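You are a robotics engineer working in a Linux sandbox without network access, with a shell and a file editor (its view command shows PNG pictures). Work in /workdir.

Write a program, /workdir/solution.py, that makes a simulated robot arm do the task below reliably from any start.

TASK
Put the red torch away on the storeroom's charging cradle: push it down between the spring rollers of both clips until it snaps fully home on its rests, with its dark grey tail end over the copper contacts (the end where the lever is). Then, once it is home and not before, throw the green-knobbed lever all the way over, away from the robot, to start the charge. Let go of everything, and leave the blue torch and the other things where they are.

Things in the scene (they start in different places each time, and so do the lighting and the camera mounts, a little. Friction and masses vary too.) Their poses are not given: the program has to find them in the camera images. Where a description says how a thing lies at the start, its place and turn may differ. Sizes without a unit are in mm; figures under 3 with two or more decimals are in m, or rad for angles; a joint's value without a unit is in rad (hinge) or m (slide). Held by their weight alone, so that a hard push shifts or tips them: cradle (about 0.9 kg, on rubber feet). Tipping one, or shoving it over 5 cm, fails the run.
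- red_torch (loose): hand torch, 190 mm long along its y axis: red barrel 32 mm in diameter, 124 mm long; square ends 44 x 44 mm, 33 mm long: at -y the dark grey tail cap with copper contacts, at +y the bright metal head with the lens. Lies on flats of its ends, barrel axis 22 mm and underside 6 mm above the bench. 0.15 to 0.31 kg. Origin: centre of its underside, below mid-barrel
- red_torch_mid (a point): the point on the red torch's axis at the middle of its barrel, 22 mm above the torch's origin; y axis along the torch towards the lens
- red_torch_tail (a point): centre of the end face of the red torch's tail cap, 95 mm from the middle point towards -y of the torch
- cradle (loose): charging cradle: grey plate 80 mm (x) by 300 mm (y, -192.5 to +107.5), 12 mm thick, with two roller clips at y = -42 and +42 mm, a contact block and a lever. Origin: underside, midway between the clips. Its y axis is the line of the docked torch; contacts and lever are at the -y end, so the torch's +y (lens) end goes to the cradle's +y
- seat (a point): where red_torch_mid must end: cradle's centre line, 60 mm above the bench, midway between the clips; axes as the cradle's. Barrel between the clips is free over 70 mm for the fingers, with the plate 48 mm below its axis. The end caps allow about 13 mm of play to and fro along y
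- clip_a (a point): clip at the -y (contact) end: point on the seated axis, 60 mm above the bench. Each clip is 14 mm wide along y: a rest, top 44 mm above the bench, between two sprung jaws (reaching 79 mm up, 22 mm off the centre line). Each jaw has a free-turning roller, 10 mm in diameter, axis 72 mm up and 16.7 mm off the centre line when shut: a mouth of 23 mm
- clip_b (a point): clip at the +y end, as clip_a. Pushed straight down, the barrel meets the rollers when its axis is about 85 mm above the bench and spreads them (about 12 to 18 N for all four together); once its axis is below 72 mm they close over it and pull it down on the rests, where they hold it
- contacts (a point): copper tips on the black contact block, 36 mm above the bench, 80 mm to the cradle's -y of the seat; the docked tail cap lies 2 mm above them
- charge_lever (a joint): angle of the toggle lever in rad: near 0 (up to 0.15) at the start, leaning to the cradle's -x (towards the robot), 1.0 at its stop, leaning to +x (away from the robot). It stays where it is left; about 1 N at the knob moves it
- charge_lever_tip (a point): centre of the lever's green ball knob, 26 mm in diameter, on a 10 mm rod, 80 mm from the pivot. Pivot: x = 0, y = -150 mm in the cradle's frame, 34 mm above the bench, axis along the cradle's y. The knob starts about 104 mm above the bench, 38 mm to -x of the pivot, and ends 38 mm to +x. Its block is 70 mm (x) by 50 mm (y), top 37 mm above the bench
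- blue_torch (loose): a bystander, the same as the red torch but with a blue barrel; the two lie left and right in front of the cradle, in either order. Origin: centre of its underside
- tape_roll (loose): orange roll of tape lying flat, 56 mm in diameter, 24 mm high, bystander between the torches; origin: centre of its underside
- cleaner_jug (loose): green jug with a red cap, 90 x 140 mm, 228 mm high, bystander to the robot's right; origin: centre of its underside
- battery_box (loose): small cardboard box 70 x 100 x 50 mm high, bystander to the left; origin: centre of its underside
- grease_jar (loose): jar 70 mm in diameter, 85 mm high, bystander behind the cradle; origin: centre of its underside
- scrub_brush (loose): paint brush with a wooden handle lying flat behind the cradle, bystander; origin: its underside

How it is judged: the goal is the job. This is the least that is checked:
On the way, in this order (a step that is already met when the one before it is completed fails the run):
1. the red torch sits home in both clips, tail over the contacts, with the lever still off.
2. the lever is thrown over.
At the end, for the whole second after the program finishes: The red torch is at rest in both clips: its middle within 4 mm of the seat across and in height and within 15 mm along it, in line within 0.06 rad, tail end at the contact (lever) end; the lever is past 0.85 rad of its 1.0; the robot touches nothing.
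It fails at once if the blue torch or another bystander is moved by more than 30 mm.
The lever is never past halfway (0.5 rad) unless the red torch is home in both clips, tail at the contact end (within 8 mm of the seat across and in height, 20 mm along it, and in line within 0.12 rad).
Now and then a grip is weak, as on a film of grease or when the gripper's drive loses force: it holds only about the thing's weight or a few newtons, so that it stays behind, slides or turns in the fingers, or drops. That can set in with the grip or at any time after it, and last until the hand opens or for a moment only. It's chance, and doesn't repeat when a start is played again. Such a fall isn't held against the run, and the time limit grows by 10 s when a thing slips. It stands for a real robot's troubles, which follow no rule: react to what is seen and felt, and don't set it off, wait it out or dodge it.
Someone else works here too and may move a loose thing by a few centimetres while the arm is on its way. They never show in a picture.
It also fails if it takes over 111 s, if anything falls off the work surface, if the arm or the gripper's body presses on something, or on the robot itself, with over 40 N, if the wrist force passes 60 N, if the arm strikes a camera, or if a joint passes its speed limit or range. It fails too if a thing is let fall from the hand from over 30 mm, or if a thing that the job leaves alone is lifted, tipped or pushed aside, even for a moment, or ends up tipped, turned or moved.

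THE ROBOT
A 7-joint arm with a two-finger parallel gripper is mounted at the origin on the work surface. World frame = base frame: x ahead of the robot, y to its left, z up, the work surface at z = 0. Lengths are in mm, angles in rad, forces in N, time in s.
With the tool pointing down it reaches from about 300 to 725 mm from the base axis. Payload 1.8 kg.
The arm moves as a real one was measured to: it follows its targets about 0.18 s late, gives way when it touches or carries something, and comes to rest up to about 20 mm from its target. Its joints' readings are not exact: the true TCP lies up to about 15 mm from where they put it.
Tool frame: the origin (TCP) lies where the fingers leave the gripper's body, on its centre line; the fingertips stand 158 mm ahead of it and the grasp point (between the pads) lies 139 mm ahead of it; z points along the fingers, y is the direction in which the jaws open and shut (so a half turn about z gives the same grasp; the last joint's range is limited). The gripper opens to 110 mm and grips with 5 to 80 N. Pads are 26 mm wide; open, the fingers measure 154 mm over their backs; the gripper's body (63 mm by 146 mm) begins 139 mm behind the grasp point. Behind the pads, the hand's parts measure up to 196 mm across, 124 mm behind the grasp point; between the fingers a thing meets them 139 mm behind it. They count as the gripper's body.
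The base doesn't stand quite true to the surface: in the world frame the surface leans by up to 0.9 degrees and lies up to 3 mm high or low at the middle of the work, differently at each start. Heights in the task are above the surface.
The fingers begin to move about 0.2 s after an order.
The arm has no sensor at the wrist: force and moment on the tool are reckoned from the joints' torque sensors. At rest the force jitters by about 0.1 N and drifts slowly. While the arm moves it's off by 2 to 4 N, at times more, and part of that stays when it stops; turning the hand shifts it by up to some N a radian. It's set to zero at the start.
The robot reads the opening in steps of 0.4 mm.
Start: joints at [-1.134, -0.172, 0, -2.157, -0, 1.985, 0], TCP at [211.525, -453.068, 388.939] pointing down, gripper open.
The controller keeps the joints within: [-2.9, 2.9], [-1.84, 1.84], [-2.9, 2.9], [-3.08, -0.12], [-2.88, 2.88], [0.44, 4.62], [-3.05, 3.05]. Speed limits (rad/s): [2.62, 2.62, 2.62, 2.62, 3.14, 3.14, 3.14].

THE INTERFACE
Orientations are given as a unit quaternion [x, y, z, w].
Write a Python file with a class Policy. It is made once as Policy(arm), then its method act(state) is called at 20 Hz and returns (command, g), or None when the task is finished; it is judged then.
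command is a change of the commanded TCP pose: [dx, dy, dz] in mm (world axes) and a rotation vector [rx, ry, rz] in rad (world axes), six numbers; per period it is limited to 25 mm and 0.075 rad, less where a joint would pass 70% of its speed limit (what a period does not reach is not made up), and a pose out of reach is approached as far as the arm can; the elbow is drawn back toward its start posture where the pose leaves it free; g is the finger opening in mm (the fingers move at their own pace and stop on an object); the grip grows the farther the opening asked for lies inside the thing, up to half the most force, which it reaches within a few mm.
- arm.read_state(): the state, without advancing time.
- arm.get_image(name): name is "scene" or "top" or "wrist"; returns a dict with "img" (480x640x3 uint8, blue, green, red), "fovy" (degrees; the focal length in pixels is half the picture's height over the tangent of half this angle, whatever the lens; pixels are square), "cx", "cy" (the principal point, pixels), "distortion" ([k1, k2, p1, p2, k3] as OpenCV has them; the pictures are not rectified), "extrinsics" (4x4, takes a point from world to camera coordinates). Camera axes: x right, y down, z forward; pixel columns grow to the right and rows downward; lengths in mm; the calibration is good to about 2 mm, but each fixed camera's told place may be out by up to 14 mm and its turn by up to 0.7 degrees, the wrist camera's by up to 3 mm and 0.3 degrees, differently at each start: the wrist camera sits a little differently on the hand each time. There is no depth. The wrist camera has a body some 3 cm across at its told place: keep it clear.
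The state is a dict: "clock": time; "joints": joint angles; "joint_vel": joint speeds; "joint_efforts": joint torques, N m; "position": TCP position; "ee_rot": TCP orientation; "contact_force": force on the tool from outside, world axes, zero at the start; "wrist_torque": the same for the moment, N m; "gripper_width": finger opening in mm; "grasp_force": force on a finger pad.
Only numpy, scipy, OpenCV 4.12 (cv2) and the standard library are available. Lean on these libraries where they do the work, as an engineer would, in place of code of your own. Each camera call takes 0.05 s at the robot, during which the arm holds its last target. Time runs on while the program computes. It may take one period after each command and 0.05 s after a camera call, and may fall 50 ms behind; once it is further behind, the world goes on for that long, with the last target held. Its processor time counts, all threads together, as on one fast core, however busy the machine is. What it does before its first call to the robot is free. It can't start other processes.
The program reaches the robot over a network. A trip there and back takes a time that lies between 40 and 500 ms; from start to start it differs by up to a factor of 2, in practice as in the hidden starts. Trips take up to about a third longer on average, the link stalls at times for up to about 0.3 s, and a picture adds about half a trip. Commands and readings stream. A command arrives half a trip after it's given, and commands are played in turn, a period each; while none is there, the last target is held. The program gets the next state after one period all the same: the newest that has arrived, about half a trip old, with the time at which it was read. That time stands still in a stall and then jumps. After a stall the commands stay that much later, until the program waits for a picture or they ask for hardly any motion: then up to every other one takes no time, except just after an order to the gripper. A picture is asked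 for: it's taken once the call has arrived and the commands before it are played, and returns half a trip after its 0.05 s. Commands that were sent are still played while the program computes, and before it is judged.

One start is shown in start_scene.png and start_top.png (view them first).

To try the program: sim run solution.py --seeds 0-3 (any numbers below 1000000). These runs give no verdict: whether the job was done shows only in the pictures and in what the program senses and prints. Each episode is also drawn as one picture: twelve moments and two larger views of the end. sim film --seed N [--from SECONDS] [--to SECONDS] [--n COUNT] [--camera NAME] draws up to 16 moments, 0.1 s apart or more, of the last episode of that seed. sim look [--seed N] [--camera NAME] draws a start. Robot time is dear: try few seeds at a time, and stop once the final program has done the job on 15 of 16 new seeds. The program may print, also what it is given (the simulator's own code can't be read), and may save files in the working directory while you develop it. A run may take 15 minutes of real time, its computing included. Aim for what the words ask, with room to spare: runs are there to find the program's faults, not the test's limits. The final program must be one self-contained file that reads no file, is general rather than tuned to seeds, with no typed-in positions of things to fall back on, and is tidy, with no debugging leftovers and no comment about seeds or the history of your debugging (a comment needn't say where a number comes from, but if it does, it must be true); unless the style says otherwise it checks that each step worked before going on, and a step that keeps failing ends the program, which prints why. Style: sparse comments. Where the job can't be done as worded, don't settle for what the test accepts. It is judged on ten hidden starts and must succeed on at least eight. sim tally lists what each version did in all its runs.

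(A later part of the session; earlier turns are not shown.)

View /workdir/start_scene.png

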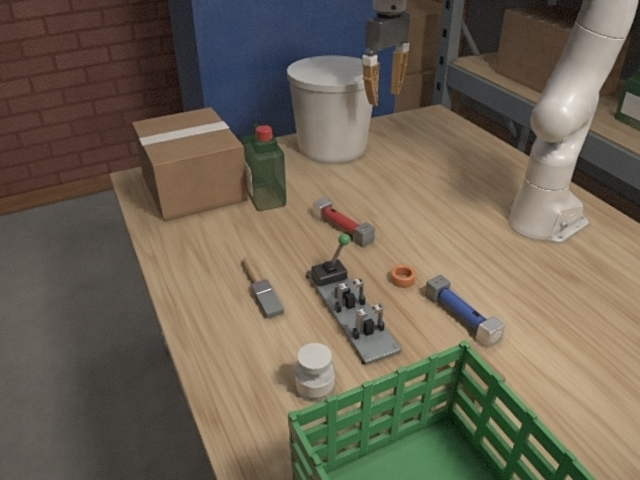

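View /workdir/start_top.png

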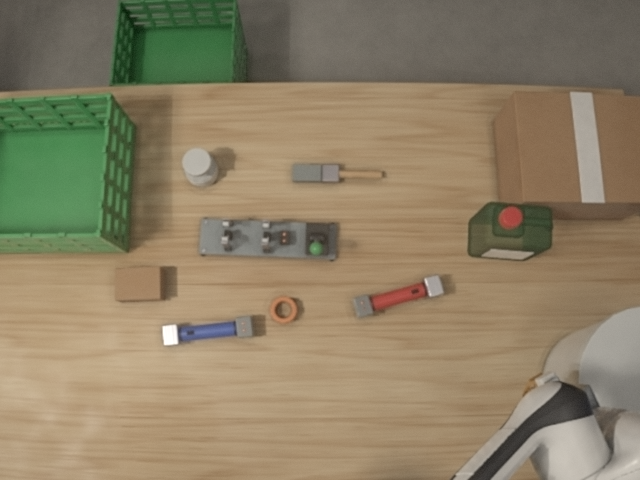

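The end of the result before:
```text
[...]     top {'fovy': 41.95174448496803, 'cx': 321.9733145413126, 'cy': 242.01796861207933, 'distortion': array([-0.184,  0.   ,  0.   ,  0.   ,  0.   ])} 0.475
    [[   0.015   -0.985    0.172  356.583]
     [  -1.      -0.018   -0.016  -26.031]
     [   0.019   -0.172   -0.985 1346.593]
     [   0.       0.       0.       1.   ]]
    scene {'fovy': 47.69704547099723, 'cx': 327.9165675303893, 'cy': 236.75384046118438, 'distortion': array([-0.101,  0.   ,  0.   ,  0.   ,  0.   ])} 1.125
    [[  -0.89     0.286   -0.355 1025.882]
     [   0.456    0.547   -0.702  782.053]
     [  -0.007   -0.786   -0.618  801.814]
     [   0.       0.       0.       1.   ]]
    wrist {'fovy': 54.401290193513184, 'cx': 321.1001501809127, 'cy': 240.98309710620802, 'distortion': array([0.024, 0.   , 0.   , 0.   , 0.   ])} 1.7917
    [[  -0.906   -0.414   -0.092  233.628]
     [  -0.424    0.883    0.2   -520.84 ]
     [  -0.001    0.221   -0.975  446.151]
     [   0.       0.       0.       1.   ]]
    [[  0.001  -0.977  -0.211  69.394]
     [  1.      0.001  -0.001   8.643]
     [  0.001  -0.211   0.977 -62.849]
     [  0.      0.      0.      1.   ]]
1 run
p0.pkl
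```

```bash
cd /workdir; cat > probe1.py <<'E'
import numpy as np, cv2, pickle, os, time
from scipy.spatial.transform import Rotation as R
np.set_printoptions(precision=2,suppress=True,linewidth=160)
def down(h): return R.from_euler('z',h)*R.from_euler('x',np.pi)
def K(d):
    f=240/np.tan(np.radians(d['fovy'])/2); return np.array([[f,0,d['cx']],[0,f,d['cy']],[0,0,1]])
def back(d,uv,z):
    n=cv2.undistortPoints(np.float64(uv).reshape(-1,1,2),K(d),d['distortion']).reshape(-1,2)
    T=np.linalg.inv(d['extrinsics']);r=np.c_[n,np.ones(len(n))]@T[:3,:3].T
    return T[:3,3]+r*((z-T[2,3])/r[:,2:])
class Policy:
    def __init__(s,arm):
        s.arm=arm;s.g=110;s.gen=s.run();s.log=[];s.ims=[];s.p=None
    def act(s,st):
        s.st=st
        if s.p is None: s.p=st['position'].copy();m=R.from_quat(st['ee_rot']).as_matrix();s.h=np.arctan2(m[1,0],m[0,0])
        s.log.append((st,s.p.copy(),s.h,s.g))
        try: c=next(s.gen)
        except StopIteration:
            pickle.dump((s.log,s.ims),open(f'd/p1_{int(time.time())}.pkl','wb'));return None
        return c,s.g
    def move(s,p,h,v=250,w=1.0):
        p=np.array(p,float);p0=s.p.copy();h0=s.h
        T=max(1.5*np.linalg.norm(p-p0)/v,1.5*abs(h-h0)/w,.3);n=int(T*20)+1
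        for i in range(1,n+1):
            u=i/n;u=u*u*(3-2*u);q=p0+(p-p0)*u;k=h0+(h-h0)*u
            c=np.r_[q-s.p,0,0,k-s.h];s.p=q;s.h=k;yield c
    def wait(s,t):
        for i in range(int(t*20)): yield np.zeros(6)
    def snap(s,n='wrist'):
        d=s.arm.get_image(n);d['st']=s.arm.read_state();d['name']=n;s.ims.append(d)
        st=d['st'];print(n,st['clock'],s.p,st['position']-s.p,np.degrees((R.from_quat(st['ee_rot'])*down(s.h).inv()).as_rotvec()),st['contact_force'],st['gripper_width'],st['grasp_force']);return d
    def run(s):
        d=s.snap('top');s.snap('scene')
        hsv=cv2.cvtColor(d['img'],cv2.COLOR_BGR2HSV)
        m=(((hsv[...,0]<5)|(hsv[...,0]>170))&(hsv[...,1]>130)).astype(np.uint8)
        n,l,stt,c=cv2.connectedComponentsWithStats(m);i=1+np.argmax(stt[1:,4])
        P=back(d,np.argwhere(l==i)[:,::-1],30)[:,:2];c=P.mean(0);a=np.linalg.svd(P-c,full_matrices=False)[2][0];a*=np.sign(a[0]);h=np.arctan2(a[1],a[0])
        m=((hsv[...,0]>45)&(hsv[...,0]<85)&(hsv[...,1]>90)).astype(np.uint8)
        n,l,stt,cc=cv2.connectedComponentsWithStats(m)
        Q=back(d,cc,104);i=min([i for i in range(1,n) if 60<stt[i,4]<300],key=lambda i:np.linalg.norm(Q[i,:2]-[550,-50]));k=Q[i]
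        print(c,h,k)
        yield from s.move(s.p+[0,0,70],s.h)
        seat=k[:2]+[38,150]
        for p,hh in(([*(seat+[0,-30]),420],-np.pi/2),([*seat,300],-np.pi/2),([*seat,300],np.pi/2),([*c,330],h),([*c,240],h)):
            yield from s.move(p,hh);yield from s.wait(1.2);s.snap()
        for i in range(3):
            e=np.r_[c,240]-s.st['position'];yield from s.move(s.p+e,s.h);yield from s.wait(1.0);s.snap()
        s.g=70
        yield from s.move(s.p+[0,0,-55],s.h);yield from s.wait(1.0);s.snap()
        f0=s.st['contact_force'][2]
        for i in range(120):
            s.p[2]-=.5;yield np.r_[0,0,-.5,0,0,0]
            if s.st['contact_force'][2]-f0>8:break
        yield from s.wait(1.0);s.snap()
        yield from s.move(s.p+[0,0,15],s.h);yield from s.wait(1.0);s.snap()
        s.g=15;yield from s.wait(1.5);s.snap()
        yield from s.move(s.p+[0,0,130],s.h);yield from s.wait(1.0);s.snap()
        yield from s.move([*seat,300],np.pi/2);yield from s.wait(1.0);s.snap()
        yield from s.move([*seat,265],np.pi/2);yield from s.wait(1.0);s.snap();s.snap('top');s.snap('scene')
E
sim run probe1.py --seeds 2; ls d pics
```

```text
seed 2: stopped at 22.33 s: the force at the wrist passed 60 N (22.33 s)
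  peaks (forces smoothed over 0.04 s; joint_speed as a share of its limit): {'wrist_N': 60.37, 'joint_speed': 0.5}
  printed:
    top 0.55 [ 211.86 -453.76  383.96] [-0.  0. -0.] [ 0.49  0.23 -0.  ] [ 0.01 -0.2  -0.  ] 110.376 0.0
    scene 1.375 [ 211.86 -453.76  383.96] [-0.01 -0.   -0.  ] [ 0.49  0.23 -0.  ] [ 0.16 -0.17  0.1 ] 110.376 0.0
    [ 523.61 -142.15] 0.2417169698949492 [832.25 371.15 104.  ]
    wrist 10.7917 [870.25 491.15 420.  ] [-172.64  -97.82  -59.05] [ 2.35 -7.09  1.45] [-1.33 -2.51  0.44] 109.99800000000002 0.0
    wrist 13.5917 [870.25 521.15 300.  ] [-171.    -93.67  -62.84] [ 2.98 -7.54  1.58] [-0.17 -2.42  0.06] 109.99800000000002 0.0
    wrist 20.5 [870.25 521.15 300.  ] [-189.59 -101.15  -54.35] [ 3.37  2.23 -3.38] [15.56 14.46  5.05] 109.62 8.961960015585646
seed 2 drawn, picture: /workdir/pics/film_2_2.png
1 run
d:
p0.pkl

pics:
film_2_2.png
look_1.png
look_2.png
look_3.png
look_4.png
look_5.png
look_6.png
look_7.png
```

```bash
cd /workdir; python3 -c "
import cv2,numpy as np,pickle
from probe1 import *
d=pickle.load(open('d/p0.pkl','rb'))['top']
for i in range(1,7):
  im=cv2.imread(f'pics/look_{i}.png');hsv=cv2.cvtColor(im,cv2.COLOR_BGR2HSV)
  m=((hsv[...,0]>40)&(hsv[...,0]<85)&(hsv[...,1]>70)).astype(np.uint8)
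  n,l,st,cc=cv2.connectedComponentsWithStats(m)
  print(i,[(st[j].tolist(),np.median(hsv[l==j],0).tolist(),back(d,cc[j],104)[0].round().tolist()) for j in range(1,n) if 40<st[j,4]<500])
cv2.imwrite('m.png',cv2.resize(d['img'][150:370,130:430],None,fx=4,fy=4,interpolation=cv2.INTER_CUBIC))
"
```

View /workdir/m.png

```text
1 [([271, 191, 13, 14, 119], [58.0, 83.0, 123.0], [666.0, 44.0, 104.0])]
2 [([333, 196, 15, 12, 120], [56.0, 85.0, 103.0], [659.0, -82.0, 104.0]), ([501, 218, 9, 14, 49], [43.0, 91.0, 58.0], [620.0, -423.0, 104.0]), ([528, 229, 33, 17, 284], [45.0, 94.0, 57.0], [597.0, -514.0, 104.0])]
3 [([288, 192, 14, 12, 110], [59.0, 86.0, 130.0], [665.0, 12.0, 104.0]), ([447, 227, 43, 19, 248], [46.0, 81.0, 71.0], [594.0, -342.0, 104.0])]
4 [([299, 262, 15, 12, 123], [57.0, 86.0, 99.0], [522.0, -15.0, 104.0])]
5 [([283, 186, 14, 15, 152], [58.0, 84.0, 116.0], [674.0, 21.0, 104.0]), ([468, 235, 21, 14, 143], [46.0, 87.0, 75.0], [584.0, -366.0, 104.0]), ([62, 243, 16, 5, 58], [41.0, 75.0, 152.0], [558.0, 475.0, 104.0]), ([516, 264, 16, 11, 90], [41.0, 82.0, 83.0], [524.0, -461.0, 104.0])]
6 [([282, 204, 13, 14, 140], [51.0, 82.0, 123.0], [637.0, 23.0, 104.0]), ([451, 227, 14, 17, 134], [42.0, 85.0, 90.0], [597.0, -322.0, 104.0])]
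```

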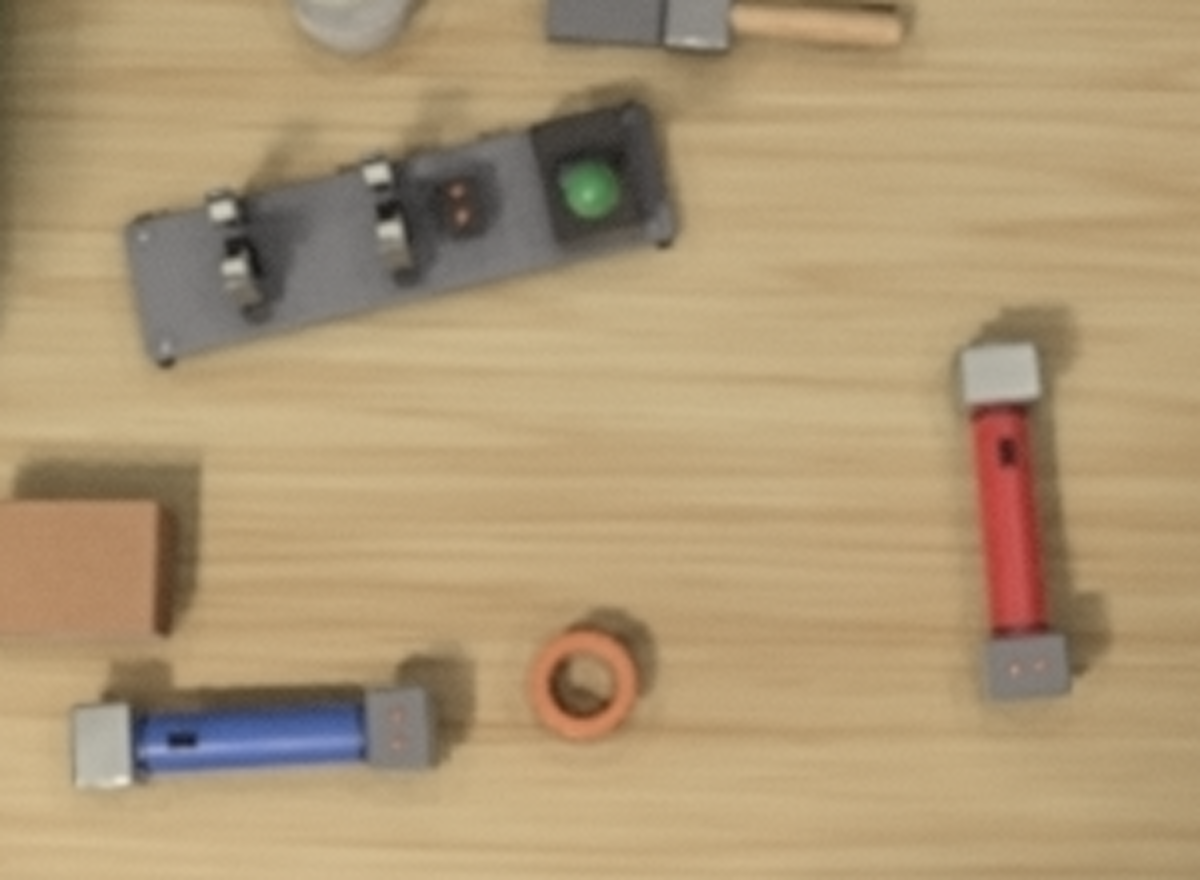

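```bash
cd /workdir; python3 - <<'E'
s=open('probe1.py').read()
s=s.replace("(hsv[...,0]>45)&(hsv[...,0]<85)&(hsv[...,1]>90)","(hsv[...,0]>40)&(hsv[...,0]<85)&(hsv[...,1]>70)")
s=s.replace("if 60<stt[i,4]<300]","if 60<stt[i,4]<300 and np.linalg.norm(Q[i,:2]-[600,-20])<160]")
s=s.replace("st=d['st'];print","pickle.dump((s.log,s.ims),open('d/p1.pkl','wb'));st=d['st'];print")
s=s.replace("[*(seat+[0,-30]),420]","[*(seat+[-30,-30]),400]")
open('probe1.py','w').write(s)
E
sim run probe1.py --seeds 2; ls d pics
```

```text
seed 2: ran (56.15 s, 0.09 s of it while the program computed)
  peaks (forces smoothed over 0.04 s; joint_speed as a share of its limit): {'wrist_N': 11.75, 'joint_speed': 0.31}; upsets: ['red_torch was moved 19 mm at 19.4 s']
  printed:
    top 0.55 [ 211.86 -453.76  383.96] [-0.  0. -0.] [ 0.49  0.23 -0.  ] [ 0.01 -0.2  -0.  ] 110.376 0.0
    scene 1.375 [ 211.86 -453.76  383.96] [-0.01 -0.   -0.  ] [ 0.49  0.23 -0.  ] [ 0.16 -0.17  0.1 ] 110.376 0.0
    [ 523.61 -142.15] 0.2417169698949492 [661.89 -59.38 104.  ]
    wrist 8.0 [669.89  60.62 400.  ] [ 1.17 -0.87 -4.77] [-0.7  -0.51  0.04] [-1.73 -1.08 -0.17] 109.99800000000002 0.0
    wrist 10.725 [699.89  90.62 300.  ] [-0.84 -1.28 -6.12] [-0.66  0.84  0.41] [-0.57 -1.81 -0.69] 109.99800000000002 0.0
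    wrist 17.5167 [699.89  90.62 300.  ] [-0.7  -0.   -4.86] [-0.5   0.71 -0.67] [-2.46  1.23 -0.92] 109.99800000000002 0.0
    wrist 21.65 [ 523.61 -142.15  330.  ] [ 4.69 -1.15 -2.28] [0.21 1.46 1.08] [-0.2   1.61 -1.31] 109.99800000000002 0.0
    wrist 24.2333 [ 523.61 -142.15  240.  ] [-0.78 -0.12 -5.82] [-0.11  1.42  1.12] [-1.44  1.69  2.17] 109.99800000000002 0.0
    wrist 26.3917 [ 524.43 -141.88  245.75] [-0.02 -0.07 -6.12] [-0.11  0.81  1.17] [-0.8   1.23 -1.19] 109.99800000000002 0.0
    wrist 28.575 [ 523.64 -142.01  246.09] [ 0.72 -0.12 -6.49] [-0.03  0.79  1.14] [-0.84  0.79 -0.74] 109.99800000000002 0.0
    wrist 30.7333 [ 522.9  -141.98  246.47] [ 1.51 -0.24 -6.41] [0.   0.73 1.12] [-1.28  0.49 -0.35] 109.99800000000002 0.0
    wrist 32.9167 [ 522.9  -141.98  191.47] [-2.07  0.12 -4.88] [0.06 1.25 1.1 ] [-2.21  1.79 -0.19] 69.93 0.08935527177527547
    wrist 39.725 [ 522.9  -141.98  141.47] [-0.38  0.19 17.45] [-0.04  0.86  1.  ] [-3.22  2.41 12.15] 69.93 5.618459696343052
    wrist 41.9 [ 522.9  -141.98  156.47] [-0.25  0.15  2.88] [-0.05  0.82  0.95] [-3.57  2.69  6.88] 69.93 3.2311273938103113
    wrist 44.2333 [ 522.9  -141.98  156.47] [ 0.03 -2.55  3.28] [-0.11  0.52  0.67] [-3.14  0.8   2.37] 29.106 40.283392960332094
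    wrist 46.8667 [ 522.9  -141.98  286.47] [ 1.99 -0.15 -5.3 ] [-0.06 -0.11  0.89] [ 0.86  1.28 -3.21] 29.106 39.97808122884422
    wrist 50.6917 [699.89  90.62 300.  ] [-2.1  -0.36 -8.58] [-0.43 -0.22 -0.67] [-2.62  3.1  -1.88] 29.106 39.97757563015128
    wrist 52.8917 [699.89  90.62 265.  ] [-1.36 -0.16 -9.53] [-0.61  1.43 -0.64] [-2.25  2.56 -2.44] 29.106 39.97759286352718
    top 53.7 [699.89  90.62 265.  ] [-1.35 -0.21 -9.53] [-0.61  1.42 -0.64] [-2.31  2.66 -2.61] 29.106 39.97759738718372
    scene 54.5083 [699.89  90.62 265.  ] [-1.35 -0.21 -9.53] [-0.61  1.42 -0.64] [-2.25  2.67 -2.6 ] 29.106 39.97760027594239
seed 2 drawn, picture: /workdir/pics/film_3_2.png
1 run
d:
p0.pkl
p1.pkl
p1_1799218502.pkl

pics:
film_2_2.png
film_3_2.png
look_1.png
look_2.png
look_3.png
look_4.png
look_5.png
look_6.png
look_7.png
```

```bash
cd /workdir; python3 -c "
import cv2,numpy as np,pickle
log,ims=pickle.load(open('d/p1.pkl','rb'))
I=[ims[i]['img'] for i in (2,3,4,5,6,10,13,15,16)]
cv2.imwrite('m.png',np.vstack([np.hstack(I[i:i+3]) for i in (0,3,6)]))
np.set_printoptions(precision=2,suppress=True,linewidth=160)
for st,p,h,g in log:
  if 33<st['clock']<44.3 and int(st['clock']*20)%3==0: print(round(st['clock'],2),p[2].round(1),st['position'],st['contact_force'],st['gripper_width'],round(st['grasp_force'],1))
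"; python3 -c "import matplotlib"
```

View /workdir/m.png

View /workdir/pics/film_3_2.png

```text
33.01 190.5 [ 520.83 -141.85  186.59] [-2.12  1.72 -0.24] 69.93 0.1
33.17 189.0 [ 520.83 -141.86  186.59] [-2.22  1.82 -0.21] 69.93 0.1
33.3 187.5 [ 520.83 -141.86  186.59] [-2.18  1.75 -0.16] 69.93 0.1
33.47 186.0 [ 520.83 -141.86  186.59] [-2.2   1.76 -0.21] 69.93 0.1
33.62 184.5 [ 520.83 -141.85  186.59] [-2.24  1.76 -0.1 ] 69.93 0.1
33.76 183.0 [ 520.89 -141.87  186.62] [-2.12  1.56  0.12] 69.93 0.1
33.91 181.5 [ 521.05 -141.81  186.68] [-2.17  1.48 -0.06] 69.93 0.1
34.06 180.0 [ 521.22 -141.73  186.74] [-1.37  1.32 -0.35] 69.93 0.0
34.22 178.5 [ 521.39 -141.7   186.78] [-1.47  1.28 -0.56] 69.93 0.0
34.35 177.0 [ 521.58 -141.68  186.39] [-1.17  1.33 -0.8 ] 69.93 0.0
34.67 174.0 [ 521.95 -141.94  183.38] [-1.3   1.68 -1.07] 69.93 0.1
34.82 172.5 [ 522.06 -142.02  181.76] [-1.47  1.   -0.95] 69.93 0.1
34.97 171.0 [ 522.15 -142.    180.29] [-1.51  0.63 -0.8 ] 69.93 0.1
35.12 169.5 [ 522.24 -141.97  179.05] [-1.39  0.69 -0.75] 69.93 0.0
35.27 168.0 [ 522.36 -141.94  177.7 ] [-0.33  1.17 -0.31] 69.93 0.0
35.42 166.5 [ 522.46 -141.91  176.17] [-0.48 -0.16 -0.91] 69.93 0.0
35.57 165.0 [ 522.55 -141.89  174.6 ] [-0.15  0.55 -1.29] 69.93 0.0
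35.71 163.5 [ 522.64 -141.89  173.14] [ 0.84  0.96 -0.7 ] 69.93 0.0
35.87 162.0 [ 522.74 -141.91  171.57] [ 1.16  1.69 -0.62] 69.93 0.0
36.02 160.5 [ 522.83 -141.94  170.1 ] [ 0.98  1.95 -0.41] 69.93 0.0
36.16 159.0 [ 522.86 -141.96  168.68] [-0.55  2.44 -0.66] 69.93 0.0
36.3 157.5 [ 522.87 -141.95  167.26] [-0.41  2.24 -0.49] 69.93 0.0
36.47 156.0 [ 522.87 -141.95  165.59] [-2.03  1.73  0.45] 69.93 0.0
36.61 154.5 [ 522.87 -141.95  164.17] [-1.54  0.78 -0.34] 69.93 0.0
36.77 153.0 [ 522.87 -141.95  162.59] [-0.71  1.48 -0.16] 69.93 0.0
36.92 151.5 [ 522.87 -141.95  161.09] [-0.23  1.15  0.15] 69.93 0.0
37.07 150.0 [ 522.94 -141.96  159.89] [-0.82  1.49  2.58] 69.93 1.2
37.22 148.5 [ 522.94 -141.95  159.88] [-0.77  1.88  2.66] 69.93 1.1
37.37 147.0 [ 522.9  -141.93  159.77] [-0.83  2.11  3.56] 69.93 1.5
37.51 145.5 [ 522.85 -141.91  159.63] [-1.19  2.33  4.55] 69.93 1.9
37.67 144.0 [ 522.79 -141.88  159.5 ] [-1.46  2.28  6.06] 69.93 2.5
37.81 142.5 [ 522.75 -141.86  159.39] [-1.47  2.31  6.94] 69.93 2.9
37.97 141.5 [ 522.7  -141.84  159.28] [-1.83  2.31  8.22] 69.93 3.5
38.12 141.5 [ 522.65 -141.83  159.19] [-2.03  2.25  8.82] 69.93 4.0
38.27 141.5 [ 522.61 -141.81  159.1 ] [-2.43  2.2  10.05] 69.93 4.5
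38.42 141.5 [ 522.57 -141.79  159.02] [-2.86  2.25 11.09] 69.93 5.0
38.57 141.5 [ 522.53 -141.78  158.94] [-3.2   2.37 12.12] 69.93 5.5
38.72 141.5 [ 522.53 -141.78  158.93] [-3.21  2.44 12.29] 69.93 5.6
38.87 141.5 [ 522.53 -141.78  158.93] [-3.2   2.51 12.32] 69.93 5.6
39.78 142.3 [ 522.53 -141.8   158.93] [-3.27  2.38 12.2 ] 69.93 5.6
39.93 150.6 [ 522.53 -141.79  158.93] [-3.33  2.42 12.14] 69.93 5.6
40.08 156.5 [ 522.53 -141.79  158.93] [-3.34  2.39 12.14] 69.93 5.6
40.23 156.5 [ 522.53 -141.79  158.93] [-3.27  2.29 12.19] 69.93 5.6
40.38 156.5 [ 522.53 -141.79  158.93] [-3.26  2.34 12.16] 69.93 5.6
40.38 156.5 [ 522.53 -141.79  158.93] [-3.26  2.34 12.16] 69.93 5.6
40.53 156.5 [ 522.57 -141.8   159.08] [-3.5   2.42  9.99] 69.93 4.7
40.67 156.5 [ 522.66 -141.81  159.34] [-3.6   2.67  7.1 ] 69.93 3.3
40.83 156.5 [ 522.66 -141.82  159.35] [-3.55  2.67  7.  ] 69.93 3.2
40.97 156.5 [ 522.66 -141.82  159.35] [-3.52  2.79  6.91] 69.93 3.2
42.02 156.5 [ 522.66 -141.82  159.35] [-3.59  2.74  6.88] 69.93 3.2
42.17 156.5 [ 522.66 -141.82  159.35] [-3.57  2.76  6.87] 69.93 3.2
42.32 156.5 [ 522.66 -141.83  159.35] [-3.64  2.73  6.93] 69.93 3.2
42.47 156.5 [ 522.66 -141.82  159.35] [-3.56  2.73  6.96] 69.93 3.2
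42.62 156.5 [ 522.66 -141.83  159.35] [-3.58  2.69  6.98] 69.93 3.2
42.77 156.5 [ 522.99 -144.56  159.81] [-3.9   2.47  0.38] 29.106 37.2
42.92 156.5 [ 522.94 -144.53  159.76] [-3.21  0.88  2.46] 29.106 40.3
43.06 156.5 [ 522.94 -144.53  159.76] [-3.2   0.82  2.48] 29.106 40.3
43.21 156.5 [ 522.93 -144.52  159.75] [-3.22  0.86  2.45] 29.106 40.3
43.37 156.5 [ 522.94 -144.53  159.75] [-3.26  0.8   2.4 ] 29.106 40.3
44.27 157.9 [ 522.93 -144.52  159.75] [-3.15  0.81  2.43] 29.106 40.3
Traceback (most recent call last):
  File "<string>", line 1, in <module>
    import matplotlib
ModuleNotFoundError: No module named 'matplotlib'
```

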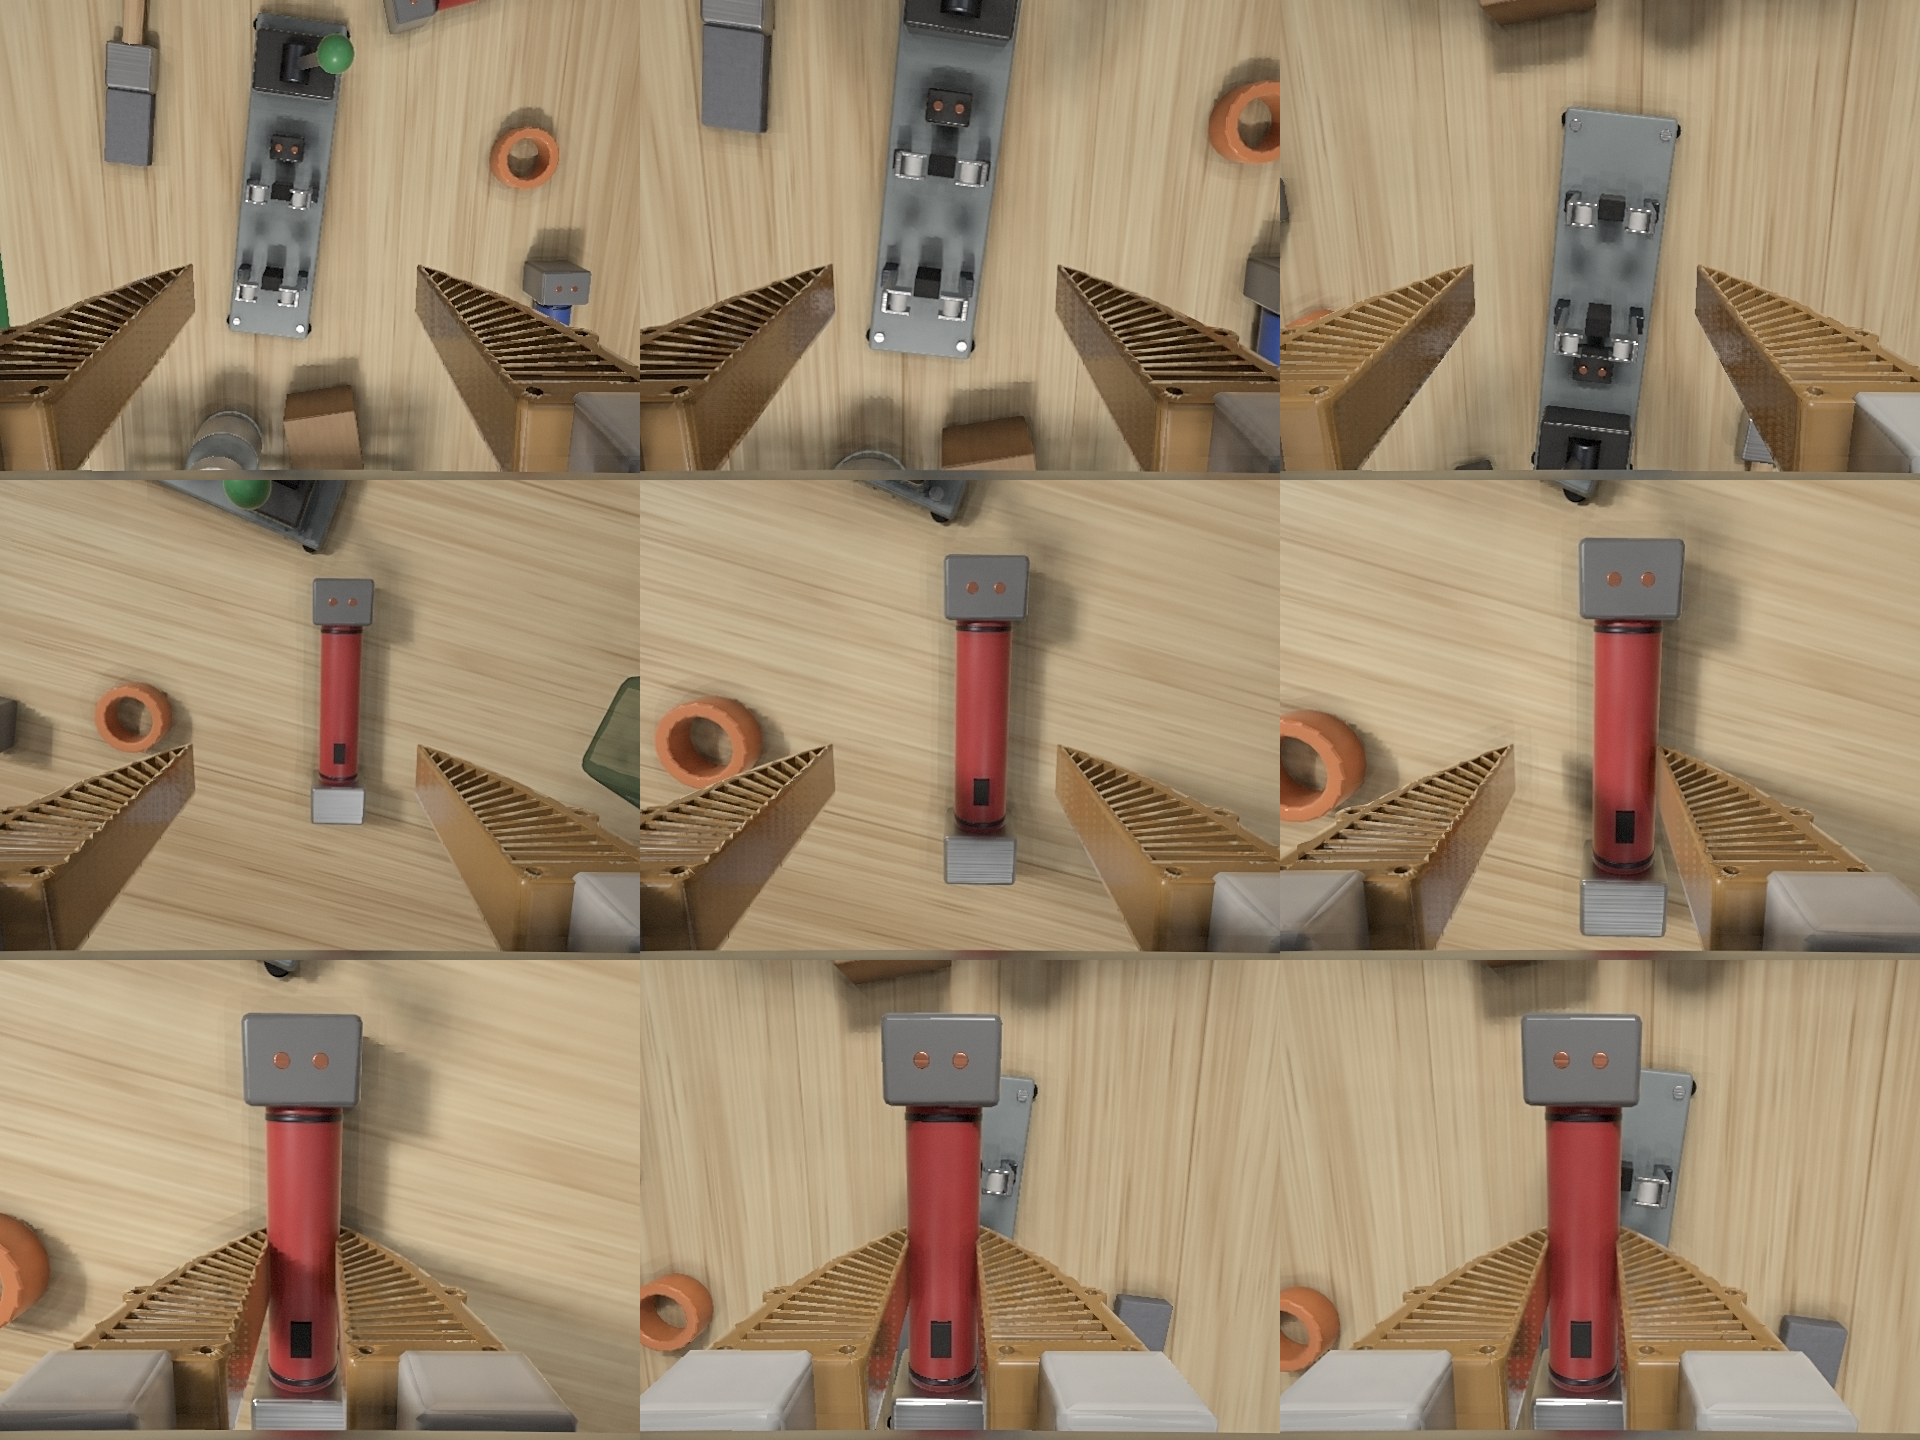

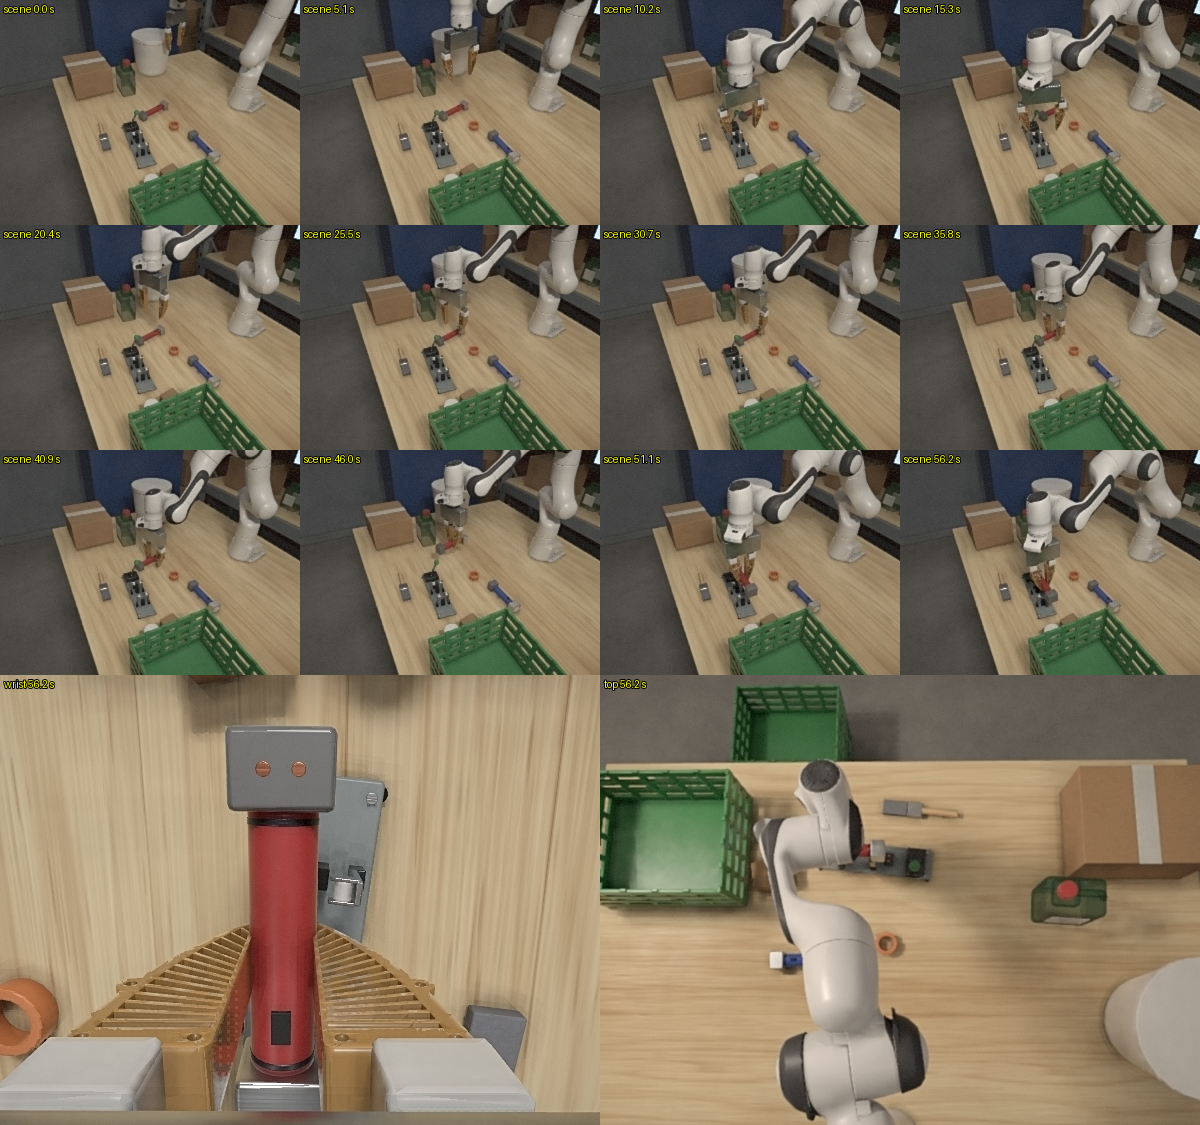

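```bash
cd /workdir; python3 -c "
import cv2,numpy as np,pickle
log,ims=pickle.load(open('d/p1.pkl','rb'))
rows=[]
for i in (2,6,16):
  im=ims[i]['img'];f=cv2.GaussianBlur(im,(0,0),.8).astype(np.float32);b,g,r=cv2.split(f);s=b+g+r+30
  c=lambda a:cv2.cvtColor(np.clip(a,0,255).astype(np.uint8),cv2.COLOR_GRAY2BGR)
  rows.append(np.hstack([c(80+(r-b)/s*600),c(80+(r-b)*1.5),c(60+(r-2*g+b)/s*500)]))
cv2.imwrite('m.png',np.vstack(rows))
z=lambda i,x,y:cv2.resize(ims[i]['img'][y:y+160,x:x+160],None,fx=4,fy=4,interpolation=cv2.INTER_CUBIC)
cv2.imwrite('m2.png',np.vstack([np.hstack([z(5,220,0),z(3,200,220),z(2,220,0)]),np.hstack([z(10,270,40),z(10,270,300),z(13,220,320)])]))
"; for s in $(seq 10 21); do sim look --seed $s --camera top; done | tail -1
```

View /workdir/m.png

View /workdir/m2.png

```text
picture: /workdir/pics/look_19.png
```

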